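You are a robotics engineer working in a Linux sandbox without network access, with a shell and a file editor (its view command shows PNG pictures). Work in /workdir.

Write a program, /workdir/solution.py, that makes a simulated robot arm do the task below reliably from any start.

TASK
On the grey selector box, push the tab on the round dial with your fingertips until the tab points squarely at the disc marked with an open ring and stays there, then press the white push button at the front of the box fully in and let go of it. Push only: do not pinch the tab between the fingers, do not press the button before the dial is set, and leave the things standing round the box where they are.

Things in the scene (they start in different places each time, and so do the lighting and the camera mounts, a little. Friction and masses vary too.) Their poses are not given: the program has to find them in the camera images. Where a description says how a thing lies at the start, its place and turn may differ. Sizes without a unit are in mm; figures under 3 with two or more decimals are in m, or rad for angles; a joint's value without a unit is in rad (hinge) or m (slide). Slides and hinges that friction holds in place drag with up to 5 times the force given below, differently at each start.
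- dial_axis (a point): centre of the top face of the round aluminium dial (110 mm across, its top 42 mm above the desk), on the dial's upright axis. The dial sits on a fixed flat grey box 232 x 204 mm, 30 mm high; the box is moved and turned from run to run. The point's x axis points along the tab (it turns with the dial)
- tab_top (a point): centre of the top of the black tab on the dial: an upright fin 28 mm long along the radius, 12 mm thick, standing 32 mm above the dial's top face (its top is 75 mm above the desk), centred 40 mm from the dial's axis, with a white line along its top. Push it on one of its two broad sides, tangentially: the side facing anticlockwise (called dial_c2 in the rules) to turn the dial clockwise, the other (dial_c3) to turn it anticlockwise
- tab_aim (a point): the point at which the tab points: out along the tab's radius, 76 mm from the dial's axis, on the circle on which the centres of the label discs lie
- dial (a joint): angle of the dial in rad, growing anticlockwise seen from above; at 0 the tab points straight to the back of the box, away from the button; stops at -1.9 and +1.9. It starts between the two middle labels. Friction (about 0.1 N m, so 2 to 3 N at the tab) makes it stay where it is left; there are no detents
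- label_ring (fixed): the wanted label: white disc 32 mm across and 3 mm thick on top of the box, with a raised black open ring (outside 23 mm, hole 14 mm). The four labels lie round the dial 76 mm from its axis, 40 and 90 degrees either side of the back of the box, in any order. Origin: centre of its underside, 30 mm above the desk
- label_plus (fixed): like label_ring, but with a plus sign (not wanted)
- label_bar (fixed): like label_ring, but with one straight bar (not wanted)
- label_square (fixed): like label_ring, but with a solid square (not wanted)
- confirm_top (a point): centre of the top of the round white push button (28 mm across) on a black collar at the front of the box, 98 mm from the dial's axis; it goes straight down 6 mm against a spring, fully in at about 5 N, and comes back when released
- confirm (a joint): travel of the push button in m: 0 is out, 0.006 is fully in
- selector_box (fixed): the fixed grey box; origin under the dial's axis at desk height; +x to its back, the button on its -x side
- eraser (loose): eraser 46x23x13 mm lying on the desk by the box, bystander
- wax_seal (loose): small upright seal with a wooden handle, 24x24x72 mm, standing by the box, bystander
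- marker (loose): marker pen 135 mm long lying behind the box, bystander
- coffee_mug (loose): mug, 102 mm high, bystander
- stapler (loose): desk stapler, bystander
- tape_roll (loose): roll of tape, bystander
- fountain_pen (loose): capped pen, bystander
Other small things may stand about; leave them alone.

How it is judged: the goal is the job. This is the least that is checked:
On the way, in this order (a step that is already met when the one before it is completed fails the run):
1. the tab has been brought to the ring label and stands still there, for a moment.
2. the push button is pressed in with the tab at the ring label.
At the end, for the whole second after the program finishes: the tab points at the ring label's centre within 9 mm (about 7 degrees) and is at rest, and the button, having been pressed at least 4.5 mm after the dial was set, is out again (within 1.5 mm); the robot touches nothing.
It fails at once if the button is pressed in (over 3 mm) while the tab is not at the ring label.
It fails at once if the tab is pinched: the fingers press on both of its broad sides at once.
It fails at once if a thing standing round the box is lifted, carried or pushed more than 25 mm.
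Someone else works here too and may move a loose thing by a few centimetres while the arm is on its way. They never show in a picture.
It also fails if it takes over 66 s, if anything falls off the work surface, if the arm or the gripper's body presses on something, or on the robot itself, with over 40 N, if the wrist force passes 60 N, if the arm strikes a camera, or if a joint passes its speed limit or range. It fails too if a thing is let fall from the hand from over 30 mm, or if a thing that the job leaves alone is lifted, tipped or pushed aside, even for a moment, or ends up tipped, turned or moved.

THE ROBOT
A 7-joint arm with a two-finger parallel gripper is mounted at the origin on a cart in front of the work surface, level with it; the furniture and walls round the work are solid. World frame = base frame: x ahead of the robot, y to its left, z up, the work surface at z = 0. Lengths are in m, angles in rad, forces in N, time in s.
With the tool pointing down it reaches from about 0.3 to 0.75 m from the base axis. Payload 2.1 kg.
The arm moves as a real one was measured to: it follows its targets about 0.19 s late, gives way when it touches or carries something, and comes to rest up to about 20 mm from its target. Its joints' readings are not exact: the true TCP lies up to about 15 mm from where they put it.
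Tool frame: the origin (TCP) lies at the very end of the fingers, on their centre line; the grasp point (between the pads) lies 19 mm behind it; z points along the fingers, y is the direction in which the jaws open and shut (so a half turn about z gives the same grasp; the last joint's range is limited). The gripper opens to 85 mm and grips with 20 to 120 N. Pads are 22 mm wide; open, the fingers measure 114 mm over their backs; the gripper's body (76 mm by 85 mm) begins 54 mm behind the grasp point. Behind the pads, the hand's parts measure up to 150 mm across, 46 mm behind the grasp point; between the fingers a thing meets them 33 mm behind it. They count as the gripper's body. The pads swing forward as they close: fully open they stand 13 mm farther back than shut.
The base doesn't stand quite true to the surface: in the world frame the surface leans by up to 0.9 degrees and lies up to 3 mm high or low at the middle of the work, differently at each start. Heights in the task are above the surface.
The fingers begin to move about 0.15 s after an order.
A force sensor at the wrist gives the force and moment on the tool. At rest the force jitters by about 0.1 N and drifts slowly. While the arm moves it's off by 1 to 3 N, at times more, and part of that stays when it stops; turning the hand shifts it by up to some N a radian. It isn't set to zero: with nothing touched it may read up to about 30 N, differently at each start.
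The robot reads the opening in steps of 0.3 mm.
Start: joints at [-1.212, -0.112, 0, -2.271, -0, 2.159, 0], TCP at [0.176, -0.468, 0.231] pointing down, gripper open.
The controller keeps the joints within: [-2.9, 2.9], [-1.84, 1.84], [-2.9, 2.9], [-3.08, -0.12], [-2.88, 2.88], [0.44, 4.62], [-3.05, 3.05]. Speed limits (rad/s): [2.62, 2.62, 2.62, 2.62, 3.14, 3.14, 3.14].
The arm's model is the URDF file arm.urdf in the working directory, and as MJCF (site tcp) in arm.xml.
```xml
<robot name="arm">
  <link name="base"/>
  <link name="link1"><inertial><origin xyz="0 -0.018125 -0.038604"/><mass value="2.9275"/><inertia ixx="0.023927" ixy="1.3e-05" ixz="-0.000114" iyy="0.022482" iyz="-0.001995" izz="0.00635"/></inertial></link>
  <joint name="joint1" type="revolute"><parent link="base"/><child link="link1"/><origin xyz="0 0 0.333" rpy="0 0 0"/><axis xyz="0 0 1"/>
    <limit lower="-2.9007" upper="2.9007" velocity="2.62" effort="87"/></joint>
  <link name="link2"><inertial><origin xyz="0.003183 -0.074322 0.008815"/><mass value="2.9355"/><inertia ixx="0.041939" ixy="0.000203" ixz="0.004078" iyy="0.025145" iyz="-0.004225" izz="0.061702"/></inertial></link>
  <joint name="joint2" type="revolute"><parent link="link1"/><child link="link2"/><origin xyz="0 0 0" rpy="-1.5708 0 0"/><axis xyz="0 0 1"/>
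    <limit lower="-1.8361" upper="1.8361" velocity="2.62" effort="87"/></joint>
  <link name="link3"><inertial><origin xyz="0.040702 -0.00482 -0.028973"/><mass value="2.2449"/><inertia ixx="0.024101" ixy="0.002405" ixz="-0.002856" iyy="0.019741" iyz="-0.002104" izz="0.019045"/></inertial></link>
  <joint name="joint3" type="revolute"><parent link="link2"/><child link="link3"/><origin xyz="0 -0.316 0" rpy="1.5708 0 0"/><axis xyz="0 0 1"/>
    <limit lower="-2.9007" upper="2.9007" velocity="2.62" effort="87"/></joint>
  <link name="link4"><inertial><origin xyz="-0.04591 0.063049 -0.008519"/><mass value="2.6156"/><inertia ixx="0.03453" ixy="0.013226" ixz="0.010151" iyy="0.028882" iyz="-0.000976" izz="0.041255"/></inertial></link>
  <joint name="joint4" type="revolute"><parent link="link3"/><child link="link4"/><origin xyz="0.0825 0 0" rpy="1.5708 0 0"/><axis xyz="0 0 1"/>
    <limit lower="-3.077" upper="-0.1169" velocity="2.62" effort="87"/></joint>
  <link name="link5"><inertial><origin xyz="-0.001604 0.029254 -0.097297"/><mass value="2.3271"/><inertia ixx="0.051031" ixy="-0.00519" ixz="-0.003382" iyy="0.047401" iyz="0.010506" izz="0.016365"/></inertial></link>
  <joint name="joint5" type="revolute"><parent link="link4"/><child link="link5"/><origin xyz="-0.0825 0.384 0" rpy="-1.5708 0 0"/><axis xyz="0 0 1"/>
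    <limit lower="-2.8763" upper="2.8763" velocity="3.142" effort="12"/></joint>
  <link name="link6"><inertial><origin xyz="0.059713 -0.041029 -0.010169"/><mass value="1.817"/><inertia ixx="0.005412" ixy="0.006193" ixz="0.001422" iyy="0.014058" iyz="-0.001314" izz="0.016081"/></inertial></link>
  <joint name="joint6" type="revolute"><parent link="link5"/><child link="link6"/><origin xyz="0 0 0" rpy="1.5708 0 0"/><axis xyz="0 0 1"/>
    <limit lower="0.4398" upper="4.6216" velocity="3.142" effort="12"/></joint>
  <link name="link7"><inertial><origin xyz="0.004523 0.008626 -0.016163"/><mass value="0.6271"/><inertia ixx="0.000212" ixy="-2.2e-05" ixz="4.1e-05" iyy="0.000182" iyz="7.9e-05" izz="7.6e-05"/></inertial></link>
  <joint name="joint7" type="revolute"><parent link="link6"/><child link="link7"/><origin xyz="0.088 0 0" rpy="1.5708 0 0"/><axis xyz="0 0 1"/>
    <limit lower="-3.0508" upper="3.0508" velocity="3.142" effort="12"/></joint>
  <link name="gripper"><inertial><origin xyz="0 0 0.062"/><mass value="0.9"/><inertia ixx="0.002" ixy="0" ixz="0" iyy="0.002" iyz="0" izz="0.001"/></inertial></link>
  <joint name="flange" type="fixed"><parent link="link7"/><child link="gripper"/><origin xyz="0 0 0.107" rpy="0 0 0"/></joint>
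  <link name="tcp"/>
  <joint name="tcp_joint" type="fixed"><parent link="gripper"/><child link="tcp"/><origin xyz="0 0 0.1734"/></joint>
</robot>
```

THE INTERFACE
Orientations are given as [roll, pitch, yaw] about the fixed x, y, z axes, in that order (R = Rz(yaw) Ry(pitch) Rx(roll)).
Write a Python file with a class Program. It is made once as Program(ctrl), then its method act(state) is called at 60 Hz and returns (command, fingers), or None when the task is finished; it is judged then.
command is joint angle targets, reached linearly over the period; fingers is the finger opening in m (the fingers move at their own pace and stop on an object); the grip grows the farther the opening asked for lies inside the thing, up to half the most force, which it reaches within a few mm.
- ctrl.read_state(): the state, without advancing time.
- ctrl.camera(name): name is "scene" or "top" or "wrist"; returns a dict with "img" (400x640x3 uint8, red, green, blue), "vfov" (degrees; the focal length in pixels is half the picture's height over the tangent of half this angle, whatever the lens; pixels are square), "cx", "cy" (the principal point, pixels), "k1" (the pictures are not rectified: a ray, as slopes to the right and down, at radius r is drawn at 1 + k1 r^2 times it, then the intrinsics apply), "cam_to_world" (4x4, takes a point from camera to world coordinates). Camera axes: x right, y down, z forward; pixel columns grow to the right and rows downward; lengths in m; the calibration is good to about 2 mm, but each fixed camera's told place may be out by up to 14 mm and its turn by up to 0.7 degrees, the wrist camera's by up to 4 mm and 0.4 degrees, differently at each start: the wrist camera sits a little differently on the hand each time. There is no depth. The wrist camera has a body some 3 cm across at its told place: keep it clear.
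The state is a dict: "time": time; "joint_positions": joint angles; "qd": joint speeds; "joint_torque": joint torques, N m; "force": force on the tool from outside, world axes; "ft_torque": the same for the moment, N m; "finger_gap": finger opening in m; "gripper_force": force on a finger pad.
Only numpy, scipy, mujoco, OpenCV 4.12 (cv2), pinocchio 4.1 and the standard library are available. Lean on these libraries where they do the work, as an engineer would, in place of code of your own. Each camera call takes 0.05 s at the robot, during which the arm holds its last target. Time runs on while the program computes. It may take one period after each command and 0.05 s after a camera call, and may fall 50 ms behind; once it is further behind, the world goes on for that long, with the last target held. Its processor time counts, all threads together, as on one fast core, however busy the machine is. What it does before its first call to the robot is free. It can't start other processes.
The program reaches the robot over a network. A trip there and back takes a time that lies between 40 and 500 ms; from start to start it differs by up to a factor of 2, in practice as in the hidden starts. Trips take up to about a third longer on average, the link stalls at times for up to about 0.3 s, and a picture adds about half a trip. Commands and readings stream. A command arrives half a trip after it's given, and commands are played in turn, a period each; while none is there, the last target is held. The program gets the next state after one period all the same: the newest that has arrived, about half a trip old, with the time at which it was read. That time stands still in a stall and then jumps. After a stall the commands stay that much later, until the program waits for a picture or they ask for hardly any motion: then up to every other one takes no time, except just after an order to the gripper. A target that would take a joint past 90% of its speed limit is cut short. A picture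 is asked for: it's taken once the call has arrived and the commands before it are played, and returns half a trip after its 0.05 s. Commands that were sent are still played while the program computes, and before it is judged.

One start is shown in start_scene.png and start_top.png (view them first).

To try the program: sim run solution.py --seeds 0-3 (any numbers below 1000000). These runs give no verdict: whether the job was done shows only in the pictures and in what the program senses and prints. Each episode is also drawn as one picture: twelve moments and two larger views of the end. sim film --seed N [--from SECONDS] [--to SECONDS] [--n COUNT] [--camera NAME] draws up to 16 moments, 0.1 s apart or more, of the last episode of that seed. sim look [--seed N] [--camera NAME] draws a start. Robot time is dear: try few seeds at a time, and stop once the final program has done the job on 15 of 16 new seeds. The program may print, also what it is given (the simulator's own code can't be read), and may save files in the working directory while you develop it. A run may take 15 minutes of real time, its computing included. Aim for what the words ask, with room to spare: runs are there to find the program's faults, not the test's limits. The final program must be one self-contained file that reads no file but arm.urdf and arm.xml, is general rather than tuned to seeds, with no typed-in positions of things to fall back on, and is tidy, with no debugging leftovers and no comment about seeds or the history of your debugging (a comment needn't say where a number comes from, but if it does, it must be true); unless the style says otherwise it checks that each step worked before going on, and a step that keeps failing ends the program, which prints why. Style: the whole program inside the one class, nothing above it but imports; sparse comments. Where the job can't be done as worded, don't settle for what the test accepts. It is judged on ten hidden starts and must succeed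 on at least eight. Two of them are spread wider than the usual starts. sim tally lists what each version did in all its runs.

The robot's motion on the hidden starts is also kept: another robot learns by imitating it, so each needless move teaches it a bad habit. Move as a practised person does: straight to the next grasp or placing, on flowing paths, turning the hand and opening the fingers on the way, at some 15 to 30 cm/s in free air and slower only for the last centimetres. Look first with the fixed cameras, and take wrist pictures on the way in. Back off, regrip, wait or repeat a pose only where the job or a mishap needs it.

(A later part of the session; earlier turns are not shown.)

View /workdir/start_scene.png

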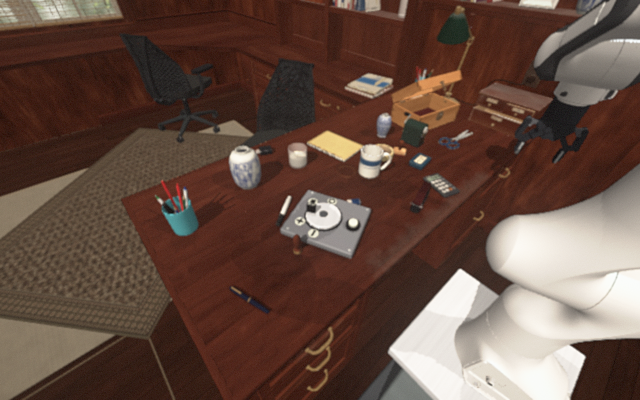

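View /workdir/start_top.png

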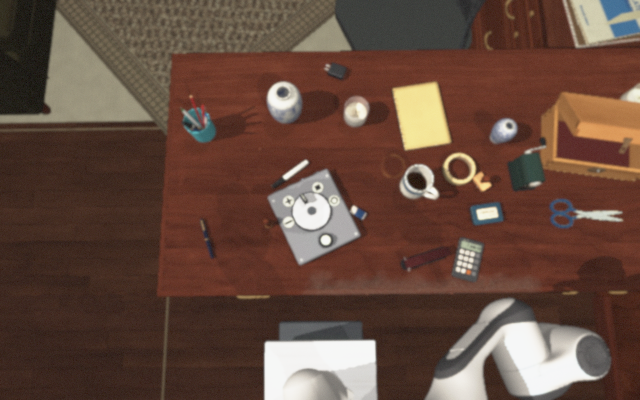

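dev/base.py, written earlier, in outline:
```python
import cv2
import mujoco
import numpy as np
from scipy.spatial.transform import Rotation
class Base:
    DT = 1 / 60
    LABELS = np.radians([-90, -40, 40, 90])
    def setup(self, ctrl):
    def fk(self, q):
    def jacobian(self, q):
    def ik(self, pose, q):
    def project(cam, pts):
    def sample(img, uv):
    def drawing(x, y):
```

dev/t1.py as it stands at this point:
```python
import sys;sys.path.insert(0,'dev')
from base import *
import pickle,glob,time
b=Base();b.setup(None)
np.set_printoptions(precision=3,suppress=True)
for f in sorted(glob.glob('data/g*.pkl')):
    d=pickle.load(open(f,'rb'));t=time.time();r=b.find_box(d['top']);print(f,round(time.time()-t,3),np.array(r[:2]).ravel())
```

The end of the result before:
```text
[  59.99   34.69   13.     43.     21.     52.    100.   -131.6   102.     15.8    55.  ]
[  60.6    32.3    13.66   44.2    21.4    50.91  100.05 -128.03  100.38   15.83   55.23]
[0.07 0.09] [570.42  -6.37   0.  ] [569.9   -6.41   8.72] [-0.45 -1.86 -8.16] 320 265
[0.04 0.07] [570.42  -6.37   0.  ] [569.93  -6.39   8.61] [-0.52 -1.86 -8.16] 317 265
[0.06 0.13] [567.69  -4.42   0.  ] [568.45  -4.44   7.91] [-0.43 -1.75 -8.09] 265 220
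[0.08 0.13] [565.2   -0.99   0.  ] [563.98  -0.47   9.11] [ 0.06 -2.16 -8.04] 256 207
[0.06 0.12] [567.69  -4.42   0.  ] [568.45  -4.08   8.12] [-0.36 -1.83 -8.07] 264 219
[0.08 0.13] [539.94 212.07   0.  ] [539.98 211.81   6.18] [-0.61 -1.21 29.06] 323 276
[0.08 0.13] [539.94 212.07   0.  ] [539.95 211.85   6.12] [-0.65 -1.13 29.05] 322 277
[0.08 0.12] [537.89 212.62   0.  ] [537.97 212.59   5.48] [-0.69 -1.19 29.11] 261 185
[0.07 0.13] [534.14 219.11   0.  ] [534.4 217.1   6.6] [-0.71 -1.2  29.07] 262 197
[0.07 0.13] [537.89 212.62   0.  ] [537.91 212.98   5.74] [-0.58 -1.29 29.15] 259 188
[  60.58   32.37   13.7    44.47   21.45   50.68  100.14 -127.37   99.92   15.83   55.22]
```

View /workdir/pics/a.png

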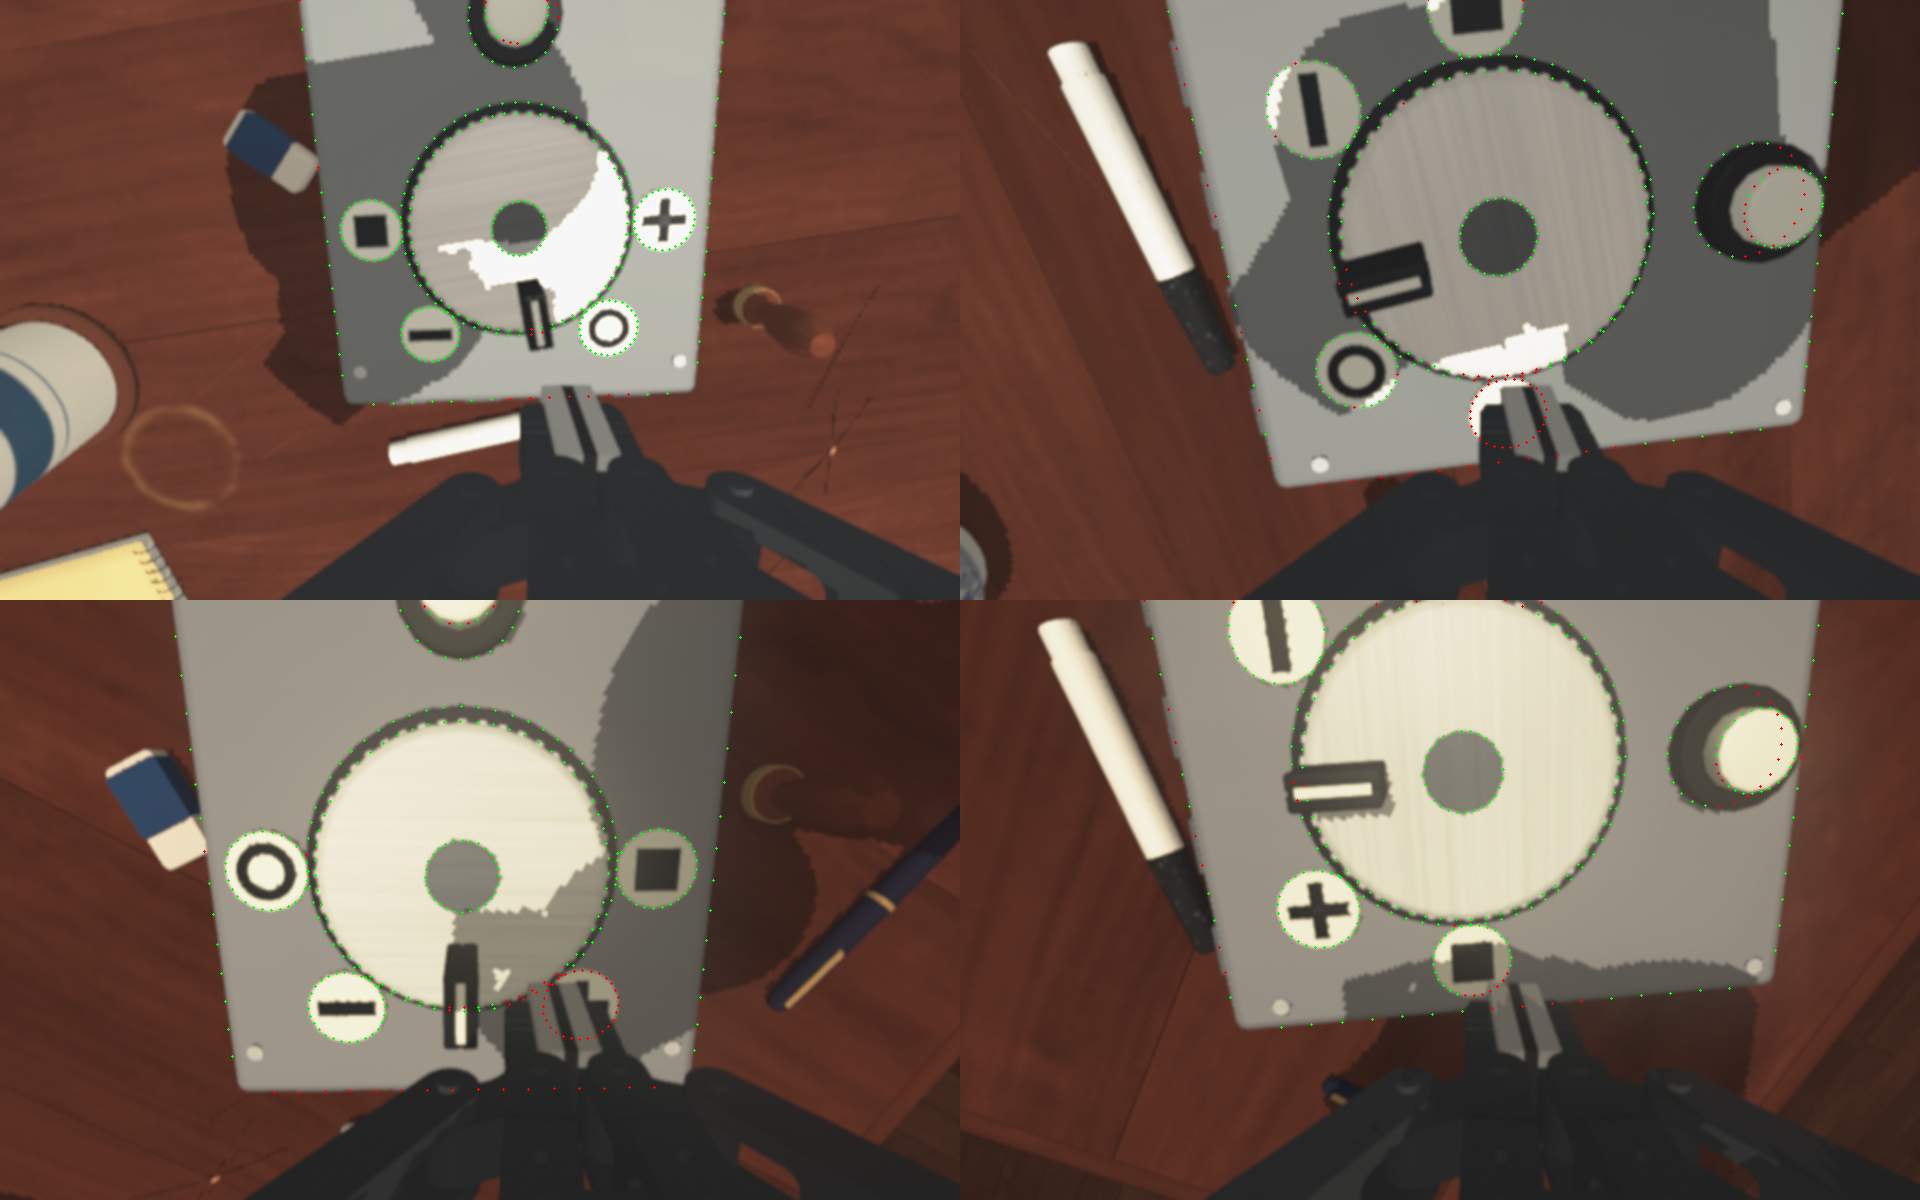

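```bash
cd /workdir; cat > dev/t6.py <<'E'
import sys;sys.path.insert(0,'dev')
from base import *
import pickle,glob,time
from scipy.signal import savgol_filter
b=Base();b.setup(None)
np.set_printoptions(precision=3,suppress=True,linewidth=200)
Kq=np.diag([40,30,50,25,35,25,10.]);Dq=np.diag([4,6,5,5,3,2,1.]);Kx=np.diag([400]*3+[15]*3);Dx=np.diag([37]*3+[2]*3)
for f,dl in zip(sorted(glob.glob('data/e_*.pkl')),(14,15)):
    d=pickle.load(open(f,'rb'));L=d['log']
    q=np.array([l[0]['joint_positions'] for l in L]);qd=np.array([l[0]['qd'] for l in L]);c=np.array([l[1] for l in L])
    qdd=savgol_filter(qd,11,2,deriv=1,delta=1/60,axis=0)
    idx=np.r_[30:185,280:352,380:544,570:736,765:len(L)];T=[]
    for i in idx:
        J=b.jacobian(q[i]);J[:3]+=np.cross(J[3:].T,[0,0,.1734]).T
        b.data.qvel[:]=qd[i];mujoco.mj_forward(b.model,b.data);Ma=np.zeros(7);mujoco.mj_mulM(b.model,b.data,Ma,qdd[i]);h=b.data.qfrc_bias.copy()
        b.data.qvel[:]=0;mujoco.mj_forward(b.model,b.data);h-=b.data.qfrc_bias
        T.append((Kq+J.T@Kx@J)@(c[i-dl]-q[i])-(Dq+J.T@Dx@J)@qd[i]-Ma-h)
    T=np.array(T);v=qd[idx]
    for j in range(7):
        m=abs(v[:,j])>.008
        if m.sum()<10: print(j,T[:,j].min(),T[:,j].max());continue
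        A=np.c_[np.sign(v[m,j]),v[m,j],np.ones(m.sum())];x=np.linalg.lstsq(A,T[m,j],rcond=None)[0];print(j,m.sum(),x,np.std(A@x-T[m,j]).round(3), np.array([np.median(T[(v[:,j]*s>.008)&(v[:,j]*s<.1),j]) for s in(1,-1)]))
E
python3 dev/t6.py 2>/dev/null
```

```text
0 432 [ 0.871  2.2   -0.083] 0.175 [ 0.869 -1.023]
1 433 [ 1.067  1.458 -1.845] 0.245 [-0.812 -3.185]
2 53 [0.899 1.468 0.109] 0.189 [ 0.911 -0.806]
3 521 [0.81  1.786 1.507] 0.098 [2.377 0.539]
4 -0.33802977163686493 0.30940448337205173
5 392 [0.591 0.732 0.361] 0.024 [ 0.963 -0.249]
6 470 [ 0.348  0.524 -0.071] 0.054 [ 0.311 -0.441]
0 444 [0.84  1.817 0.073] 0.089 [ 1.008 -0.81 ]
1 563 [ 1.025  1.318 -1.788] 0.288 [-0.807 -3.164]
2 84 [0.726 4.819 0.08 ] 0.096 [ 0.892 -0.728]
3 658 [0.821 1.581 1.519] 0.091 [2.383 0.558]
4 -0.2873788253409049 0.4388828424567033
5 484 [0.591 0.777 0.355] 0.024 [ 0.957 -0.252]
6 469 [ 0.363  0.463 -0.075] 0.036 [ 0.31 -0.47]
```

```bash
cd /workdir; cat > solution.py <<'E'
import cv2
import mujoco
import numpy as np
from scipy.spatial.transform import Rotation


class Program:
    """Turns the dial to the ring label with the back of the shut fingers, then presses the button.

    Hand poses are (x, y, z, yaw) with the tool pointing down. The box frame has its origin on the
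    desk under the dial's axis and +x to the back of the box.
    """

    DT = 1 / 60
    LABELS = np.radians([-90, -40, 40, 90])
    BUTTON_X, BUTTON_Z = -0.098, 0.051
    PUSH_RADIUS, PUSH_Z, CLEAR_Z, LOOK_Z = 0.048, 0.054, 0.095, 0.15
    TOUCH = 0.0205  # half the tab plus half the shut fingers
    GAP = 0.011
    STOP_SHORT, TOLERANCE = np.radians([11, 3.5])
    PRESS_FORCE, MAX_FORCE = 9.0, 32.0

    # The arm's impedance, friction and uncompensated weight, fitted to its logged motion.
    JOINT_K = np.diag([40.0, 30, 50, 25, 35, 25, 10])
    JOINT_D = np.diag([5.9, 7.4, 6.5, 6.7, 3.6, 2.75, 1.5])
    FLANGE_K = np.diag([400.0, 400, 400, 15, 15, 15])
    FLANGE_D = np.diag([37.0, 37, 37, 2, 2, 2])
    FRICTION = np.array([0.87, 1.15, 0.82, 0.9, 0.3, 0.59, 0.36])
    WEIGHT = 3.4
    TOOL_LENGTH = 0.1734

    class Failure(Exception):
        pass

    def __init__(self, ctrl):
        cv2.setNumThreads(1)
        self.ctrl = ctrl
        self.model = mujoco.MjModel.from_xml_path("arm.xml")
        self.data = mujoco.MjData(self.model)
        self.rim_points, self.rim_normals = self.rims()
        self.steps = self.run()

    def act(self, state):
        self.state = state
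        try:
            return next(self.steps), 0.0
        except StopIteration:
            return None
        except self.Failure as why:
            print("Stopped:", why)
            return None

    # ---------------------------------------------------------------- the job

    def run(self):
        self.survey()
        self.start_servo()
        yield from self.approach()
        try:
            yield from self.set_dial()
            yield from self.press_button()
        except self.Failure:
            yield from self.lift(self.LOOK_Z)
            raise

    def survey(self):
        for _ in range(3):
            asked = self.ctrl.read_state()["time"]
            cam = self.ctrl.camera("top")
            self.state = self.ctrl.read_state()
            self.delay = np.clip(self.state["time"] - asked + 0.025, 0.1, 0.6)
            match, box = self.find_box(cam)
            if match > 0.65:
                self.box, _ = self.fit_box(cam, box, (2, 1.5), free=[0, 1, 5])
                self.ring, _ = self.find_ring(cam)
                self.tab = self.find_tab_coarsely(cam)
                return
        raise self.Failure("the top camera does not show the selector box")

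    def approach(self):
        end = self.beside(self.tab, np.sign(self.ring - self.tab), self.GAP, self.LOOK_Z)
        bend = end + [0, 0, 0.05, 0]
        way = self.pose[:2] - end[:2]
        bend[:2] += 0.06 * way / np.linalg.norm(way)
        yield from self.follow([(bend, 0.29), (end, 0.2)], blend=0.6, trim=False)

    def set_dial(self):
        yield from self.look(first=True)
        for _ in range(4):
            if abs(self.ring - self.tab) < self.TOLERANCE:
                return
            yield from self.push_tab()
            yield from self.look()
        if abs(self.ring - self.tab) >= self.TOLERANCE:
            raise self.Failure("the tab is still %.1f degrees off the ring" % np.degrees(self.ring - self.tab))

    def push_tab(self):
        side = np.sign(self.ring - self.tab)
        start = self.tab
        above = self.beside(start, side, self.GAP, self.CLEAR_Z)
        down = self.beside(start, side, self.GAP, self.PUSH_Z)
        angle = self.ring - side * self.STOP_SHORT
        path = [(above + [0, 0, 0.005, 0], 0.16), (down, 0.09)]
        if side * (angle - start) > 0:
            path += [(self.beside(start, side, 0, self.PUSH_Z), 0.05)] + self.arc(start, angle, side, 0.055)
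        else:
            path += [(self.beside(angle, side, 0, self.PUSH_Z), 0.04)]
        rest = self.state["force"][2]
        landed = lambda: self.state["force"][2] - rest > 8 and self.reached()[2] > down[2] + 0.008
        if (yield from self.follow(path, abort=landed)):
            print("The fingers came down on something; trying again.")
            yield from self.lift(self.CLEAR_Z + 0.02)
            return
        yield from self.settle(0.003)

        # The last degrees are measured in the picture, with the fingers still leaning on the tab.
        for _ in range(4):
            before = self.tab
            if not self.measure(self.photo(), keep_box=True):
                break
            left = side * (self.ring - self.tab)
            if left < np.radians(1):
                break
            angle = self.angle_reached(side)
            goal = angle + side * left
            yield from self.follow(self.arc(self.angle_of(self.pose, side), goal, side, 0.025), blend=0.25)
            yield from self.settle(0.0007, lambda: side * (goal - self.angle_reached(side)) * self.PUSH_RADIUS)
            if side * (self.tab - before) > np.radians(3):
                break

        angle = self.angle_of(self.pose, side)
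        yield from self.follow([(self.beside(angle, side, 0.008, self.PUSH_Z + 0.003), 0.035),
                                (self.beside(angle, side, 0.010, self.CLEAR_Z), 0.14)], blend=0.3, trim=False)

    def press_button(self):
        yaw = self.pose[3]
        at = lambda z: np.r_[self.place(self.box, np.array([self.BUTTON_X, 0, z])), yaw]
        for _ in range(3):
            path = [(at(self.CLEAR_Z - 0.005), 0.2), (at(self.BUTTON_Z + 0.012), 0.1), (at(self.BUTTON_Z - 0.045), 0.03)]
            forces, heights = [], []

            def pressed():
                z, force = self.reached()[2], self.state["force"][2]
                if z > at(self.BUTTON_Z + 0.012)[2] or not forces:
                    forces.append(force)
                    return False
                heights.append(z)
                return force - np.median(forces[-20:]) > self.PRESS_FORCE

            firm = yield from self.follow(path, abort=pressed, floor=at(self.BUTTON_Z + 0.004)[2])
            yield from self.hold(0.15)
            depth = at(self.BUTTON_Z)[2] - self.reached()[2]
            yield from self.lift(self.CLEAR_Z)
            if firm and -0.001 < depth < 0.013:
                print("Tab set to within %.1f degrees; button pressed and released." % abs(np.degrees(self.ring - self.tab)))
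                return
            print("The press did not feel right; trying again.")
            yield from self.follow([(self.beside(self.tab, 0, 0, self.LOOK_Z), 0.2)])
            yield from self.set_dial()
        raise self.Failure("the button would not go in")

    def look(self, first=False):
        for attempt in range(3):
            if self.measure(self.photo(), first=first or attempt > 0):
                return
            shift = [0.015, 0.02 * (-1) ** attempt, 0, 0]
            yield from self.follow([(self.beside(self.tab, 0, 0, self.LOOK_Z + 0.02) + shift, 0.15)])
        raise self.Failure("the wrist camera cannot make out the dial, the tab and the ring")

    def lift(self, height):
        up = self.pose.copy()
        up[2] = max(up[2], self.box[2, 3] + height)
        yield from self.follow([(up, 0.16)], blend=0.3, trim=False)
        yield from self.hold(0.1)

    # ---------------------------------------------------------------- poses round the dial

    def beside(self, angle, side, gap, z):
        """The hand's pose for pushing a tab at this angle anticlockwise (side 1) or clockwise (-1)."""
        turned = self.box @ self.frame([0, 0, 0, 0, 0, angle])
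        spot = self.place(turned, np.array([self.PUSH_RADIUS, -side * (self.TOUCH + gap), z]))
        return np.r_[spot, np.arctan2(self.box[1, 0], self.box[0, 0]) + angle]

    def angle_of(self, pose, side):
        x, y, _ = (pose[:3] - self.box[:3, 3]) @ self.box[:3, :3]
        return np.arctan2(y, x) + side * np.arctan2(self.TOUCH, self.PUSH_RADIUS)

    def angle_reached(self, side):
        return self.angle_of(self.reached(), side)

    def arc(self, start, end, side, speed):
        angles = np.linspace(start, end, 2 + int(abs(end - start) / 0.06))[1:]
        return [(self.beside(a, side, 0, self.PUSH_Z), speed) for a in angles]

    # ---------------------------------------------------------------- motion

    def start_servo(self):
        self.q = np.array(self.state["joint_positions"])
        spot, rot = self.fk(self.q)
        self.pose = np.r_[spot, np.arctan2(rot[1, 0], rot[0, 0])]
        self.q = self.ik(self.pose, self.q)
        self.slip = np.zeros(7)
        self.drag = np.zeros(7)
        self.offset = np.zeros(6)
        self.offset_felt = np.zeros(6)
        self.sent = [(self.pose, self.offset)]
        self.rest_force = np.array(self.state["force"])
        self.clock, self.stall = self.state["time"], 0.0

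    def follow(self, path, blend=0.35, trim=True, abort=None, floor=-np.inf):
        """Flow through (pose, speed) waypoints. True if abort() cut the move short."""
        poses = np.array([self.pose] + [pose for pose, _ in path])
        legs = np.diff(poses, axis=0)
        spans = np.maximum(np.linalg.norm(legs[:, :3], axis=1) / [v for _, v in path], abs(legs[:, 3]) / 1.4)
        times = np.r_[0, np.cumsum(spans)]
        window = np.hanning(int(blend / self.DT) + 2)[1:-1]
        ticks = np.arange(2 - len(window), times[-1] / self.DT + len(window)) * self.DT
        track = [np.convolve(np.interp(ticks, times, axis), window / window.sum(), "valid") for axis in poses.T]
        for pose in np.transpose(track):
            if abort and abort():
                return True
            yield self.servo(pose, trim, floor)
            if trim and np.linalg.norm(self.state["force"] - self.rest_force) > self.MAX_FORCE:
                raise self.Failure("something blocks the hand")
        return False

    def hold(self, seconds):
        for _ in range(round(seconds / self.DT)):
            yield self.command

    def settle(self, within, error=None):
        error = error or (lambda: np.linalg.norm(self.reached() - self.pose[:3]))
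        for _ in range(150):
            if error() < within:
                return
            yield from self.follow([(self.pose, 1)], blend=self.DT)

    def servo(self, pose, trim, floor):
        """Joint targets that make the soft arm follow the pose despite friction and load."""
        q = self.ik(pose, self.q)
        speed = (q - self.q) / self.DT
        self.pose, self.q = pose, q
        self.learn_offset(trim, floor)

        jac = self.jacobian(q)
        flange = jac.copy()
        flange[:3] += np.cross(jac[3:].T, [0, 0, self.TOOL_LENGTH]).T
        self.slip += (np.sign(speed) - self.slip) * np.minimum(abs(speed) * self.DT / 0.001, 0.25)
        self.drag += ((self.JOINT_D + flange.T @ self.FLANGE_D @ flange) @ speed - self.drag) * 0.5
        torque = self.FRICTION * self.slip + 0.8 * self.drag + self.WEIGHT * jac[2]
        stiffness = self.JOINT_K + flange.T @ self.FLANGE_K @ flange
        twist = (self.offset.reshape(2, 3) @ self.pointing_down(pose[3]).T).ravel()
        yielding = np.linalg.solve(stiffness, jac.T)
        self.command = q + np.linalg.solve(stiffness, torque) + yielding @ np.linalg.solve(jac @ yielding, twist)
        return self.command

    def learn_offset(self, trim, floor):
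        """Integrate the tracking error in the tool frame, allowing for corrections still on their way."""
        elapsed, self.clock = self.state["time"] - self.clock, self.state["time"]
        self.stall = max(self.stall, elapsed - 3 * self.DT)
        late = round((self.delay + self.stall + 0.03) / self.DT)
        meant, offset = self.sent[max(len(self.sent) - late, 0)]
        self.offset_felt += (offset - self.offset_felt) * self.DT / 0.15
        if not trim:
            self.offset = self.offset * (1 - self.DT / 0.12)
        elif elapsed > 0:
            spot, rot = self.fk(self.state["joint_positions"])
            goal = self.pointing_down(meant[3])
            error = np.r_[(meant[:3] - spot) @ goal, -cv2.Rodrigues(goal.T @ rot)[0].ravel()]
            change = 5.0 * self.DT * (error - (self.offset - self.offset_felt))
            if meant[2] < floor:
                change[2] = 0
            self.offset = self.offset + change
        self.sent.append((self.pose, self.offset))

    def photo(self):
        cam = self.ctrl.camera("wrist")
        self.sent += self.sent[-1:] * round((self.delay + self.stall) / self.DT)
        self.offset_felt = self.offset.copy()
        self.state = self.ctrl.read_state()
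        self.clock, self.stall = np.inf, 0.0
        return cam

    def reached(self):
        return self.fk(self.state["joint_positions"])[0]

    @staticmethod
    def pointing_down(yaw):
        c, s = np.cos(yaw), np.sin(yaw)
        return np.array([[c, s, 0], [s, -c, 0], [0, 0, -1]])

    def fk(self, q):
        self.data.qpos[:] = q
        mujoco.mj_kinematics(self.model, self.data)
        return self.data.site_xpos[0].copy(), self.data.site_xmat[0].reshape(3, 3).copy()

    def jacobian(self, q):
        self.fk(q)
        mujoco.mj_comPos(self.model, self.data)
        jac = np.zeros((6, 7))
        mujoco.mj_jacSite(self.model, self.data, jac[:3], jac[3:], 0)
        return jac

    def ik(self, pose, q):
        goal, q, free = self.pointing_down(pose[3]), q.copy(), [0, 1, 3, 4, 5, 6]
        for _ in range(2):
            spot, rot = self.fk(q)
            error = np.r_[pose[:3] - spot, cv2.Rodrigues(goal @ rot.T)[0].ravel()]
            q[free] += np.linalg.solve(self.jacobian(q)[:, free], error)
        return q

    # ---------------------------------------------------------------- vision

    def measure(self, cam, first=False, keep_box=False):
        """Update the box, ring and tab from a wrist picture. False if the picture is not convincing."""
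        box, fitted = self.fit_box(cam, self.align_box(cam, self.box), (7, 3, 2), wrist=True)
        tab, contrast = self.find_tab(cam, box)
        if fitted < 100 or contrast < 0.25:
            return False
        if first:
            ring, lead = self.find_ring(cam, box)
            if lead < 0.2:
                return False
            self.ring = ring
        self.tab = tab
        if not keep_box:
            self.box = box
        return True

    @staticmethod
    def frame(x):
        pose = np.eye(4)
        pose[:3, :3], pose[:3, 3] = Rotation.from_rotvec(x[3:]).as_matrix(), x[:3]
        return pose

    @staticmethod
    def place(pose, points):
        return points @ pose[:3, :3].T + pose[:3, 3]

    def project(self, cam, box, points):
        seen = self.place(np.linalg.solve(cam["cam_to_world"], box), points)
        ray = seen[..., :2] / seen[..., 2:]
        ray *= 1 + cam["k1"] * (ray * ray).sum(-1, keepdims=True)
        focal = cam["img"].shape[0] / 2 / np.tan(np.radians(cam["vfov"] / 2))
        return ray * focal + (cam["cx"], cam["cy"])

    @staticmethod
    def sample(img, pixels):
        flat = pixels.reshape(-1, pixels.shape[-2], 2).astype(np.float32)
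        return cv2.remap(img, flat, None, cv2.INTER_LINEAR, borderMode=cv2.BORDER_REPLICATE).reshape(pixels.shape[:-1])

    @staticmethod
    def grey(cam):
        if "grey" not in cam:
            cam["grey"] = cv2.cvtColor(cam["img"], cv2.COLOR_RGB2GRAY).astype(np.float32)
        return cam["grey"]

    @staticmethod
    def in_view(pixels):
        """Inside the wrist picture and not behind the shut fingers."""
        u, v = pixels[..., 0], pixels[..., 1]
        fingers = (v > 248) & (u > 335) & (u < 412 + 0.5 * (v - 248))
        return (u > 4) & (u < 635) & (v > 4) & (v < 305) & ~fingers

    @staticmethod
    def turned(angles, x, y, z):
        """The points (x, y, z) turned about the dial's axis by each of the angles."""
        c, s = np.cos(angles)[:, None], np.sin(angles)[:, None]
        return np.stack(np.broadcast_arrays(x * c - y * s, x * s + y * c, z), -1)

    def drawing(self, x, y):
        """Rough brightness of the box seen from above."""
        img = np.where((x > -0.13) & (x < 0.102) & (abs(y) < 0.102), 0.6, 0.1)
        discs = [(0, 0, 0.06, 0.3), (0, 0, 0.055, 1), (0, 0, 0.0135, 0.45),
                 (self.BUTTON_X, 0, 0.021, 0.2), (self.BUTTON_X, 0, 0.014, 1)]
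        discs += [(0.076 * np.cos(a), 0.076 * np.sin(a), 0.016, 0.85) for a in self.LABELS]
        for cx, cy, radius, shade in discs:
            img[(x - cx) ** 2 + (y - cy) ** 2 < radius ** 2] = shade
        return img.astype(np.float32)

    def rims(self):
        """Points on the box's round edges, and their normals from dark to bright."""
        circles = [(0, 0, 0.032, 0.0606, 1, 60), (0, 0, 0.04, 0.0552, -1, 60), (0, 0, 0.0443, 0.0137, 1, 28),
                   (self.BUTTON_X, 0, self.BUTTON_Z, 0.0138, -1, 20), (self.BUTTON_X, 0, 0.031, 0.0214, 1, 24)]
        circles += [(0.076 * np.cos(a), 0.076 * np.sin(a), 0.033, 0.0158, -1, 32) for a in self.LABELS]
        points, normals = [], []
        for x, y, z, radius, sign, count in circles:
            outward = self.turned(np.arange(count) * 2 * np.pi / count, 1, 0, 0)[:, 0]
            points.append((x, y, z) + radius * outward)
            normals.append(sign * outward)
        return np.vstack(points), np.vstack(normals)

    def find_box(self, cam):
        """Search the desk for the dial, then try the whole box at every turn on the best few spots."""
        step, half = 0.004, 18
        xs, ys = np.arange(0.15, 0.95, step), np.arange(-0.55, 0.6, step)
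        desk = np.dstack(np.broadcast_arrays(xs, ys[:, None], 0.036))
        flat = self.sample(cam["img"][..., 2].astype(np.float32), self.project(cam, np.eye(4), desk))
        x, y = np.meshgrid(*[np.arange(-half, half + 1) * step] * 2)
        dial = self.drawing(np.hypot(x, y), 0 * y)
        score = cv2.matchTemplate(flat, dial, cv2.TM_CCOEFF_NORMED)

        x, y = (g.ravel() for g in np.meshgrid(np.arange(-0.15, 0.121, 0.006), np.arange(-0.12, 0.121, 0.006)))
        want = self.drawing(x, y)
        want = (want - want.mean()) / np.linalg.norm(want - want.mean())
        yaws = np.radians(np.arange(-90, 91, 3))
        around = self.turned(yaws, x, y, 0)[..., :2] / step
        found = []
        for _ in range(6):
            i, j = cv2.minMaxLoc(score)[3]
            cv2.circle(score, (i, j), 10, -1, -1)
            seen = self.sample(flat, around + (i + half, j + half))
            seen -= seen.mean(1, keepdims=True)
            match = seen @ want / (np.linalg.norm(seen, axis=1) + 1e-6)
            found.append((match.max(), xs[i + half], ys[j + half], yaws[match.argmax()]))
        match, x, y, yaw = max(found)
        return match, self.frame([x, y, 0, 0, 0, yaw])

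    def align_box(self, cam, box):
        """Slide the box over the desk to where its edges best match the picture's."""
        def edges(img):
            img = cv2.GaussianBlur(img, (0, 0), 0.8)
            gx, gy = cv2.Sobel(img, cv2.CV_32F, 1, 0), cv2.Sobel(img, cv2.CV_32F, 0, 1)
            size = cv2.magnitude(gx, gy) + 0.4
            return cv2.merge([gx / size, gy / size])

        step, reach = 0.002, 30
        x, y = np.meshgrid(*[np.arange(-80, 81) * step] * 2)
        pixels = self.project(cam, box, np.dstack([x, y, np.full_like(x, 0.036)]))
        seen = edges(np.log(self.sample(self.grey(cam), pixels) + 20))
        inner = np.s_[reach:-reach, reach:-reach]
        i, j = cv2.minMaxLoc(cv2.matchTemplate(seen, edges(self.drawing(x[inner], y[inner])), cv2.TM_CCORR))[3]
        return box @ self.frame([(i - reach) * step, (j - reach) * step, 0, 0, 0, 0])

    def fit_box(self, cam, box, reaches, free=range(6), wrist=False):
        """Fit the box's pose to the edges found near its rims. Also gives how many edge points agree."""
        points, nudges = self.rim_points, [self.frame(1e-4 * np.eye(6)[k]) for k in free]
        damping = np.diag(np.array([10.0, 10, 10, 20, 20, 5])[list(free)] ** 2)
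        for reach in reaches:
            pixels = self.project(cam, box, points)
            along = self.project(cam, box, points + 1e-3 * np.cross(self.rim_normals, [0, 0, 1])) - pixels
            normal = along[:, ::-1] * (1, -1) / np.linalg.norm(along, axis=1, keepdims=True)
            steps = np.arange(-reach - 1, reach + 1.1, 0.5)
            profile = self.sample(self.grey(cam), pixels[:, None] + steps[:, None] * normal[:, None])
            rise = profile[:, 2:] - profile[:, :-2]
            k = rise[:, 1:-1].argmax(1) + 1
            a, b, c = (rise[np.arange(len(k)), k + d] for d in (-1, 0, 1))
            shift = steps[k + 1] + 0.25 * (a - c) / np.minimum(a - 2 * b + c, -1e-3)
            good = (b > 4) & (b >= a) & (b >= c) & (self.in_view(pixels) | (not wrist))
            slopes = np.transpose([((self.project(cam, box @ n, points) - pixels) * normal).sum(1) for n in nudges]) / 1e-4
            slopes, shift, move = slopes[good], shift[good], np.zeros(6)
            for scale in np.geomspace(reach, 0.5, 6):
                weighted = slopes.T / (1 + ((shift - slopes @ move[list(free)]) / scale) ** 2)
                move[list(free)] = np.linalg.solve(weighted @ slopes + damping, weighted @ shift)
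            box = box @ self.frame(move)
        return box, int((abs(shift - slopes @ move[list(free)]) < 1).sum())

    def find_ring(self, cam, box=None):
        """The label that is bright in the middle with a dark band all round, and its lead over the others."""
        turns = np.linspace(0, 2 * np.pi, 24, endpoint=False)
        circles = self.turned(turns, np.array([0.002, 0.0093]), 0, 0.034)
        centres = self.turned(self.LABELS, 0.076, 0, 0)
        pixels = self.project(cam, self.box if box is None else box, centres[:, None] + circles)
        shade = np.log(self.sample(self.grey(cam), pixels) + 10)
        score = np.median(shade[..., 0], axis=1) - np.median(shade[..., 1], axis=1)
        best, second = np.argsort(-score)[:2]
        return self.LABELS[best], score[best] - max(score[second], 0)

    def find_tab_coarsely(self, cam):
        angles = np.radians(np.arange(-40, 41))
        r, y = (g.ravel() for g in np.meshgrid([0.03, 0.036, 0.042], [-0.005, 0, 0.005]))
        shade = self.sample(self.grey(cam), self.project(cam, self.box, self.turned(angles, r, y, 0.06)))
        return angles[shade.mean(1).argmin()]

    def find_tab(self, cam, box):
        """The angle at which a white line runs between two black bands at the height of the tab's top."""
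        angles = np.radians(np.arange(-115, 115, 0.25))
        r, y = np.meshgrid(np.arange(0.031, 0.0501, 0.002), [-0.0045, -0.003, -0.001, 0.001, 0.003, 0.0045], indexing="ij")
        pixels = self.project(cam, box, self.turned(angles, r.ravel(), y.ravel(), 0.075))
        shade = np.log(self.sample(self.grey(cam), pixels) + 10).reshape(-1, *r.shape[:1], 3, 2).mean(-1)
        visible = self.in_view(pixels).reshape(-1, *r.shape)[..., 2:4].all(-1)
        contrast = np.clip(shade[..., 1] - np.maximum(shade[..., 0], shade[..., 2]), -0.3, None)
        score = (contrast * visible).sum(1) / np.maximum(visible.sum(1), 5)
        weight = np.maximum(score - score.max() / 2, 0) * (abs(angles - angles[score.argmax()]) < 0.1)
        return angles @ weight / max(weight.sum(), 1e-9), score.max()
E
cat > dev/t7.py <<'E'
import sys;sys.path.insert(0,'.')
from solution import *
import pickle,glob,time
np.set_printoptions(precision=2,suppress=True,linewidth=200)
p=Program(None)
for f in sorted(glob.glob('data/g*.pkl')):
    cam=pickle.load(open(f,'rb'))['top'];t=time.time()
    m,b=p.find_box(cam);p.box,n=p.fit_box(cam,b,(2,1.5),free=[0,1,5]);r,l=p.find_ring(cam);a=p.find_tab_coarsely(cam)
    print(f,np.array([time.time()-t,m,n,np.degrees(r),l,np.degrees(a)]),p.box[:3,3]*1e3,np.degrees(np.arctan2(p.box[1,0],p.box[0,0])))
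for f in sorted(glob.glob('data/e_*.pkl')):
    d=pickle.load(open(f,'rb'));_,x,y,a,_=d['box']
    for cam,_,_ in d['pics']:
        t=time.time();b,n=p.fit_box(cam,p.align_box(cam,p.frame([x,y,0,0,0,a])),(7,3,2),wrist=True);tab,c=p.find_tab(cam,b);r,l=p.find_ring(cam,b)
        print(np.array([time.time()-t,n,np.degrees(r),l,np.degrees(tab),c]),b[:3,3]*1e3,np.degrees(Rotation.from_matrix(b[:3,:3]).as_euler('xyz')))
E
OMP_NUM_THREADS=1 python3 dev/t7.py
```

```text
data/g0_956.pkl [  0.06   0.87 311.   -90.     0.2   -1.  ] [512.18 229.96   0.  ] 30.14213480635629
data/g1_957.pkl [  0.05   0.92 282.   -40.     0.16   6.  ] [619.12  -7.9    0.  ] -21.61304594032073
data/g2_955.pkl [  0.05   0.89 287.    40.     0.17   4.  ] [560.73  -0.77   0.  ] -7.315787897300858
data/g3_959.pkl [  0.03   0.84 286.    40.     0.11 -10.  ] [623.61 -11.48   0.  ] 14.023730654833269
data/g4_987.pkl [  0.03   0.92 310.   -40.     0.23   8.  ] [568.96 -13.2    0.  ] -39.8976600934726
data/g5_993.pkl [  0.04   0.91 303.   -40.     0.26 -16.  ] [520.45  96.65   0.  ] -0.875809661370532
data/g6_996.pkl [  0.04   0.9  287.   -90.     0.19   4.  ] [603.92 128.5    0.  ] 4.863238208790658
data/g7_990.pkl [  0.03   0.88 295.    90.     0.2   18.  ] [562.29 179.28   0.  ] -2.2332982627027653
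[  0.04 268.    40.     1.18   8.72   1.13] [570.    -6.01   8.93] [ 0.24 -1.99 -8.16]
[  0.04 261.    40.     1.16   8.69   1.14] [570.01  -6.     8.89] [ 0.19 -1.96 -8.17]
[  0.04 234.    40.     1.43 -89.8    0.03] [568.39  -4.34   8.21] [-0.16 -1.7  -8.04]
[  0.04 210.    40.     1.19   8.31   1.27] [563.82  -0.27   9.21] [ 0.37 -1.77 -8.01]
[  0.04 233.    40.     1.44   8.42   0.26] [568.46  -3.97   8.38] [-0.07 -1.88 -8.04]
[  0.05 277.   -90.     1.18  -0.96   1.02] [539.98 211.65   6.55] [-0.89 -1.13 29.03]
[  0.04 277.   -90.     1.16  -1.07   1.02] [540.   211.74   6.42] [-0.89 -1.2  29.05]
[  0.04 213.   -90.     1.12  -1.01   1.22] [537.83 212.48   5.97] [-0.82 -0.98 29.11]
[  0.04 205.   -90.     0.    -0.88   1.  ] [534.36 217.19   6.8 ] [-0.48 -1.13 29.07]
[  0.03 216.   -90.     1.1   -1.01   1.22] [537.72 212.81   6.27] [-0.8  -1.02 29.1 ]
```

```bash
cd /workdir; cat > dev/off.py <<'E'
import sys;sys.path.insert(0,'.')
from solution import *
np.set_printoptions(precision=1,suppress=True,linewidth=200)
def make(x,y,yaw,fr):
    s=open('arm.xml').read()
    F=[0.87,1.15,0.82,0.9,0.3,0.59,0.36];V=[1.9,1.4,1.5,1.7,.6,.75,.5]
    for i in range(7): s=s.replace('name="joint%d"'%(i+1),'name="joint%d" frictionloss="%g" damping="%g" solreffriction="0.004 1" solimpfriction="0.99 0.999 0.001"'%(i+1,F[i],V[i]))
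    s=s.replace('<site name="tcp"','<geom type="box" size=".011 .0075 .019" pos="0 0 .1544" friction=".7"/><geom type="box" size=".011 .0145 .019" pos="0 0 .1464" friction=".7"/><site name="tcp"')
    s=s.replace('</worldbody>',f'''<body pos="{x} {y} 0" euler="0 0 {yaw}"><body><joint axis="0 0 1" frictionloss="{fr}" damping=".005" armature=".002" solreffriction="0.004 1" solimpfriction="0.999 0.9999 0.001"/><geom type="cylinder" size=".055 .005" pos="0 0 .037"/><geom type="box" size=".014 .006 .016" pos=".04 0 .059" friction=".7"/></body>
    <body pos="-.098 0 .046"><joint type="slide" axis="0 0 -1" range="0 .006" stiffness="600" springref="-.002" damping="5" armature=".1" solreflimit=".004 1"/><geom type="cylinder" size=".014 .005"/></body></body></worldbody><option timestep="0.0020833333" integrator="implicitfast" cone="elliptic"/>''')
    return mujoco.MjModel.from_xml_string(s)
class W:
    def __init__(s,seed,fr=None):
        r=s.r=np.random.default_rng(seed)
        s.x,s.y,s.yaw=r.uniform(.48,.65),r.uniform(-.05,.25),r.uniform(-.8,.8);s.fr=fr or r.uniform(.1,.5)
        s.m=make(s.x,s.y,s.yaw,s.fr);s.d=mujoco.MjData(s.m);s.d.qpos[:7]=[-1.212,-.112,0,-2.271,0,2.159,0];s.d.qpos[7]=r.uniform(-.35,.35)
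        s.ring=r.choice(Program.LABELS);s.half=int(r.integers(3,9));s.cmd=s.d.qpos[:7].copy();s.f=s.cmd.copy();s.queue=[];s.hist=[];s.k=0;s.stall=0;s.err=r.uniform(-.004,.004,3);s.log=[];s.peak=0
        for _ in range(12):s.tick()
    def tick(s):
        m,d=s.m,s.d
        if s.stall: s.stall-=1
        elif s.r.random()<.002: s.stall=int(s.r.integers(5,18))
        if s.queue and s.queue[0][0]<=s.k and not s.stall: s.cmd=s.queue.pop(0)[1]
        J=np.zeros((6,9))
        for _ in range(8):
            s.f+=(s.cmd-s.f)*(1/480)/.05
            mujoco.mj_step1(m,d);mujoco.mj_jacBody(m,d,J[:3],J[3:],8);j=J[:,:7]
            d.qfrc_applied[:7]=d.qfrc_bias[:7]+(Program.JOINT_K+j.T@Program.FLANGE_K@j)@(s.f-d.qpos[:7])-(np.diag([4,6,5,5,3,2,1])+j.T@Program.FLANGE_D@j)@d.qvel[:7]-3.4*j[2]
            mujoco.mj_step2(m,d)
        mujoco.mj_rnePostConstraint(m,d);F=d.cfrc_ext[8,3:].copy();s.peak=max(s.peak,np.linalg.norm(F))
        s.k+=1;s.hist.append(dict(time=s.k/60,joint_positions=d.qpos[:7].copy(),force=F+s.r.normal(0,.3,3)))
        if not s.stall or s.k<12: s.st=s.hist[max(0,len(s.hist)-1-s.half)]
        s.log.append(np.r_[s.k/60,d.site_xpos[0]*1e3,np.degrees(d.qpos[7]-s.ring),d.qpos[8]*1e3,F])
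    def read_state(s): return s.st
    def camera(s,n):
        for _ in range(s.half):s.tick()
        while s.queue:s.tick()
        a=s.d.qpos[7]
        for _ in range(3+2*s.half):s.tick()
        return a
def go(seed,fr=None,show=False):
    w=W(seed,fr);p=Program(w);ev=[]
    def survey():
        w.camera('top');p.state=w.st;p.delay=2*w.half/60+.07+w.r.normal(0,.02);p.box=p.frame([*(np.r_[w.x,w.y]+w.r.uniform(-.02,.02,2)),0,0,0,w.yaw]);p.ring=w.ring;p.tab=w.d.qpos[7]
    def measure(a,first=False,keep_box=False):
        p.tab=a;ev.append('%.1fs:%.1f'%(w.k/60,np.degrees(a-w.ring)));[w.tick() for _ in range(2)]
        if not keep_box:p.box=p.frame([*(np.r_[w.x,w.y,0]+w.err),0,0,w.yaw])
        return True
    p.survey=survey;p.measure=measure
    while w.k<60*66:
        c=p.act(w.st)
        if c is None:break
        w.queue.append((w.k+w.half,c[0].copy()));w.tick()
    for _ in range(30):w.tick()
    L=np.array(w.log)
    print(seed,'fr %.2f half %d T %.1f err %.1f press %.1f peak %.1f'%(w.fr,w.half,w.k/60,L[-1,4],L[:,5].max(),w.peak),ev)
    if show:
        for i in range(180,len(L),6):print(L[i],'%.0f'%(np.linalg.norm(L[i,1:4]-L[i-1,1:4])*60))
if __name__=='__main__':
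    if len(sys.argv)>1: go(int(sys.argv[1]),show=True)
    else:
        for s in range(24):go(s)
E
OMP_NUM_THREADS=1 python3 dev/off.py | grep -v '^Tab set'
```

```text
Traceback (most recent call last):
  File "/workdir/dev/off.py", line 62, in <module>
    for s in range(24):go(s)
                       ~~^^^
  File "/workdir/dev/off.py", line 51, in go
    c=p.act(w.st)
  File "/workdir/solution.py", line 46, in act
    return next(self.steps), 0.0
           ~~~~^^^^^^^^^^^^
  File "/workdir/solution.py", line 60, in run
    yield from self.set_dial()
  File "/workdir/solution.py", line 92, in set_dial
    yield from self.push_tab()
  File "/workdir/solution.py", line 114, in push_tab
    yield from self.settle(0.003)
  File "/workdir/solution.py", line 236, in settle
    yield from self.follow([(self.pose, 1)], blend=self.DT)
  File "/workdir/solution.py", line 218, in follow
    track = [np.convolve(np.interp(ticks, times, axis), window / window.sum(), "valid") for axis in poses.T]
             ~~~~~~~~~~~^^^^^^^^^^^^^^^^^^^^^^^^^^^^^^^^^^^^^^^^^^^^^^^^^^^^^^^^^^^^^^^
ValueError: v cannot be empty
```

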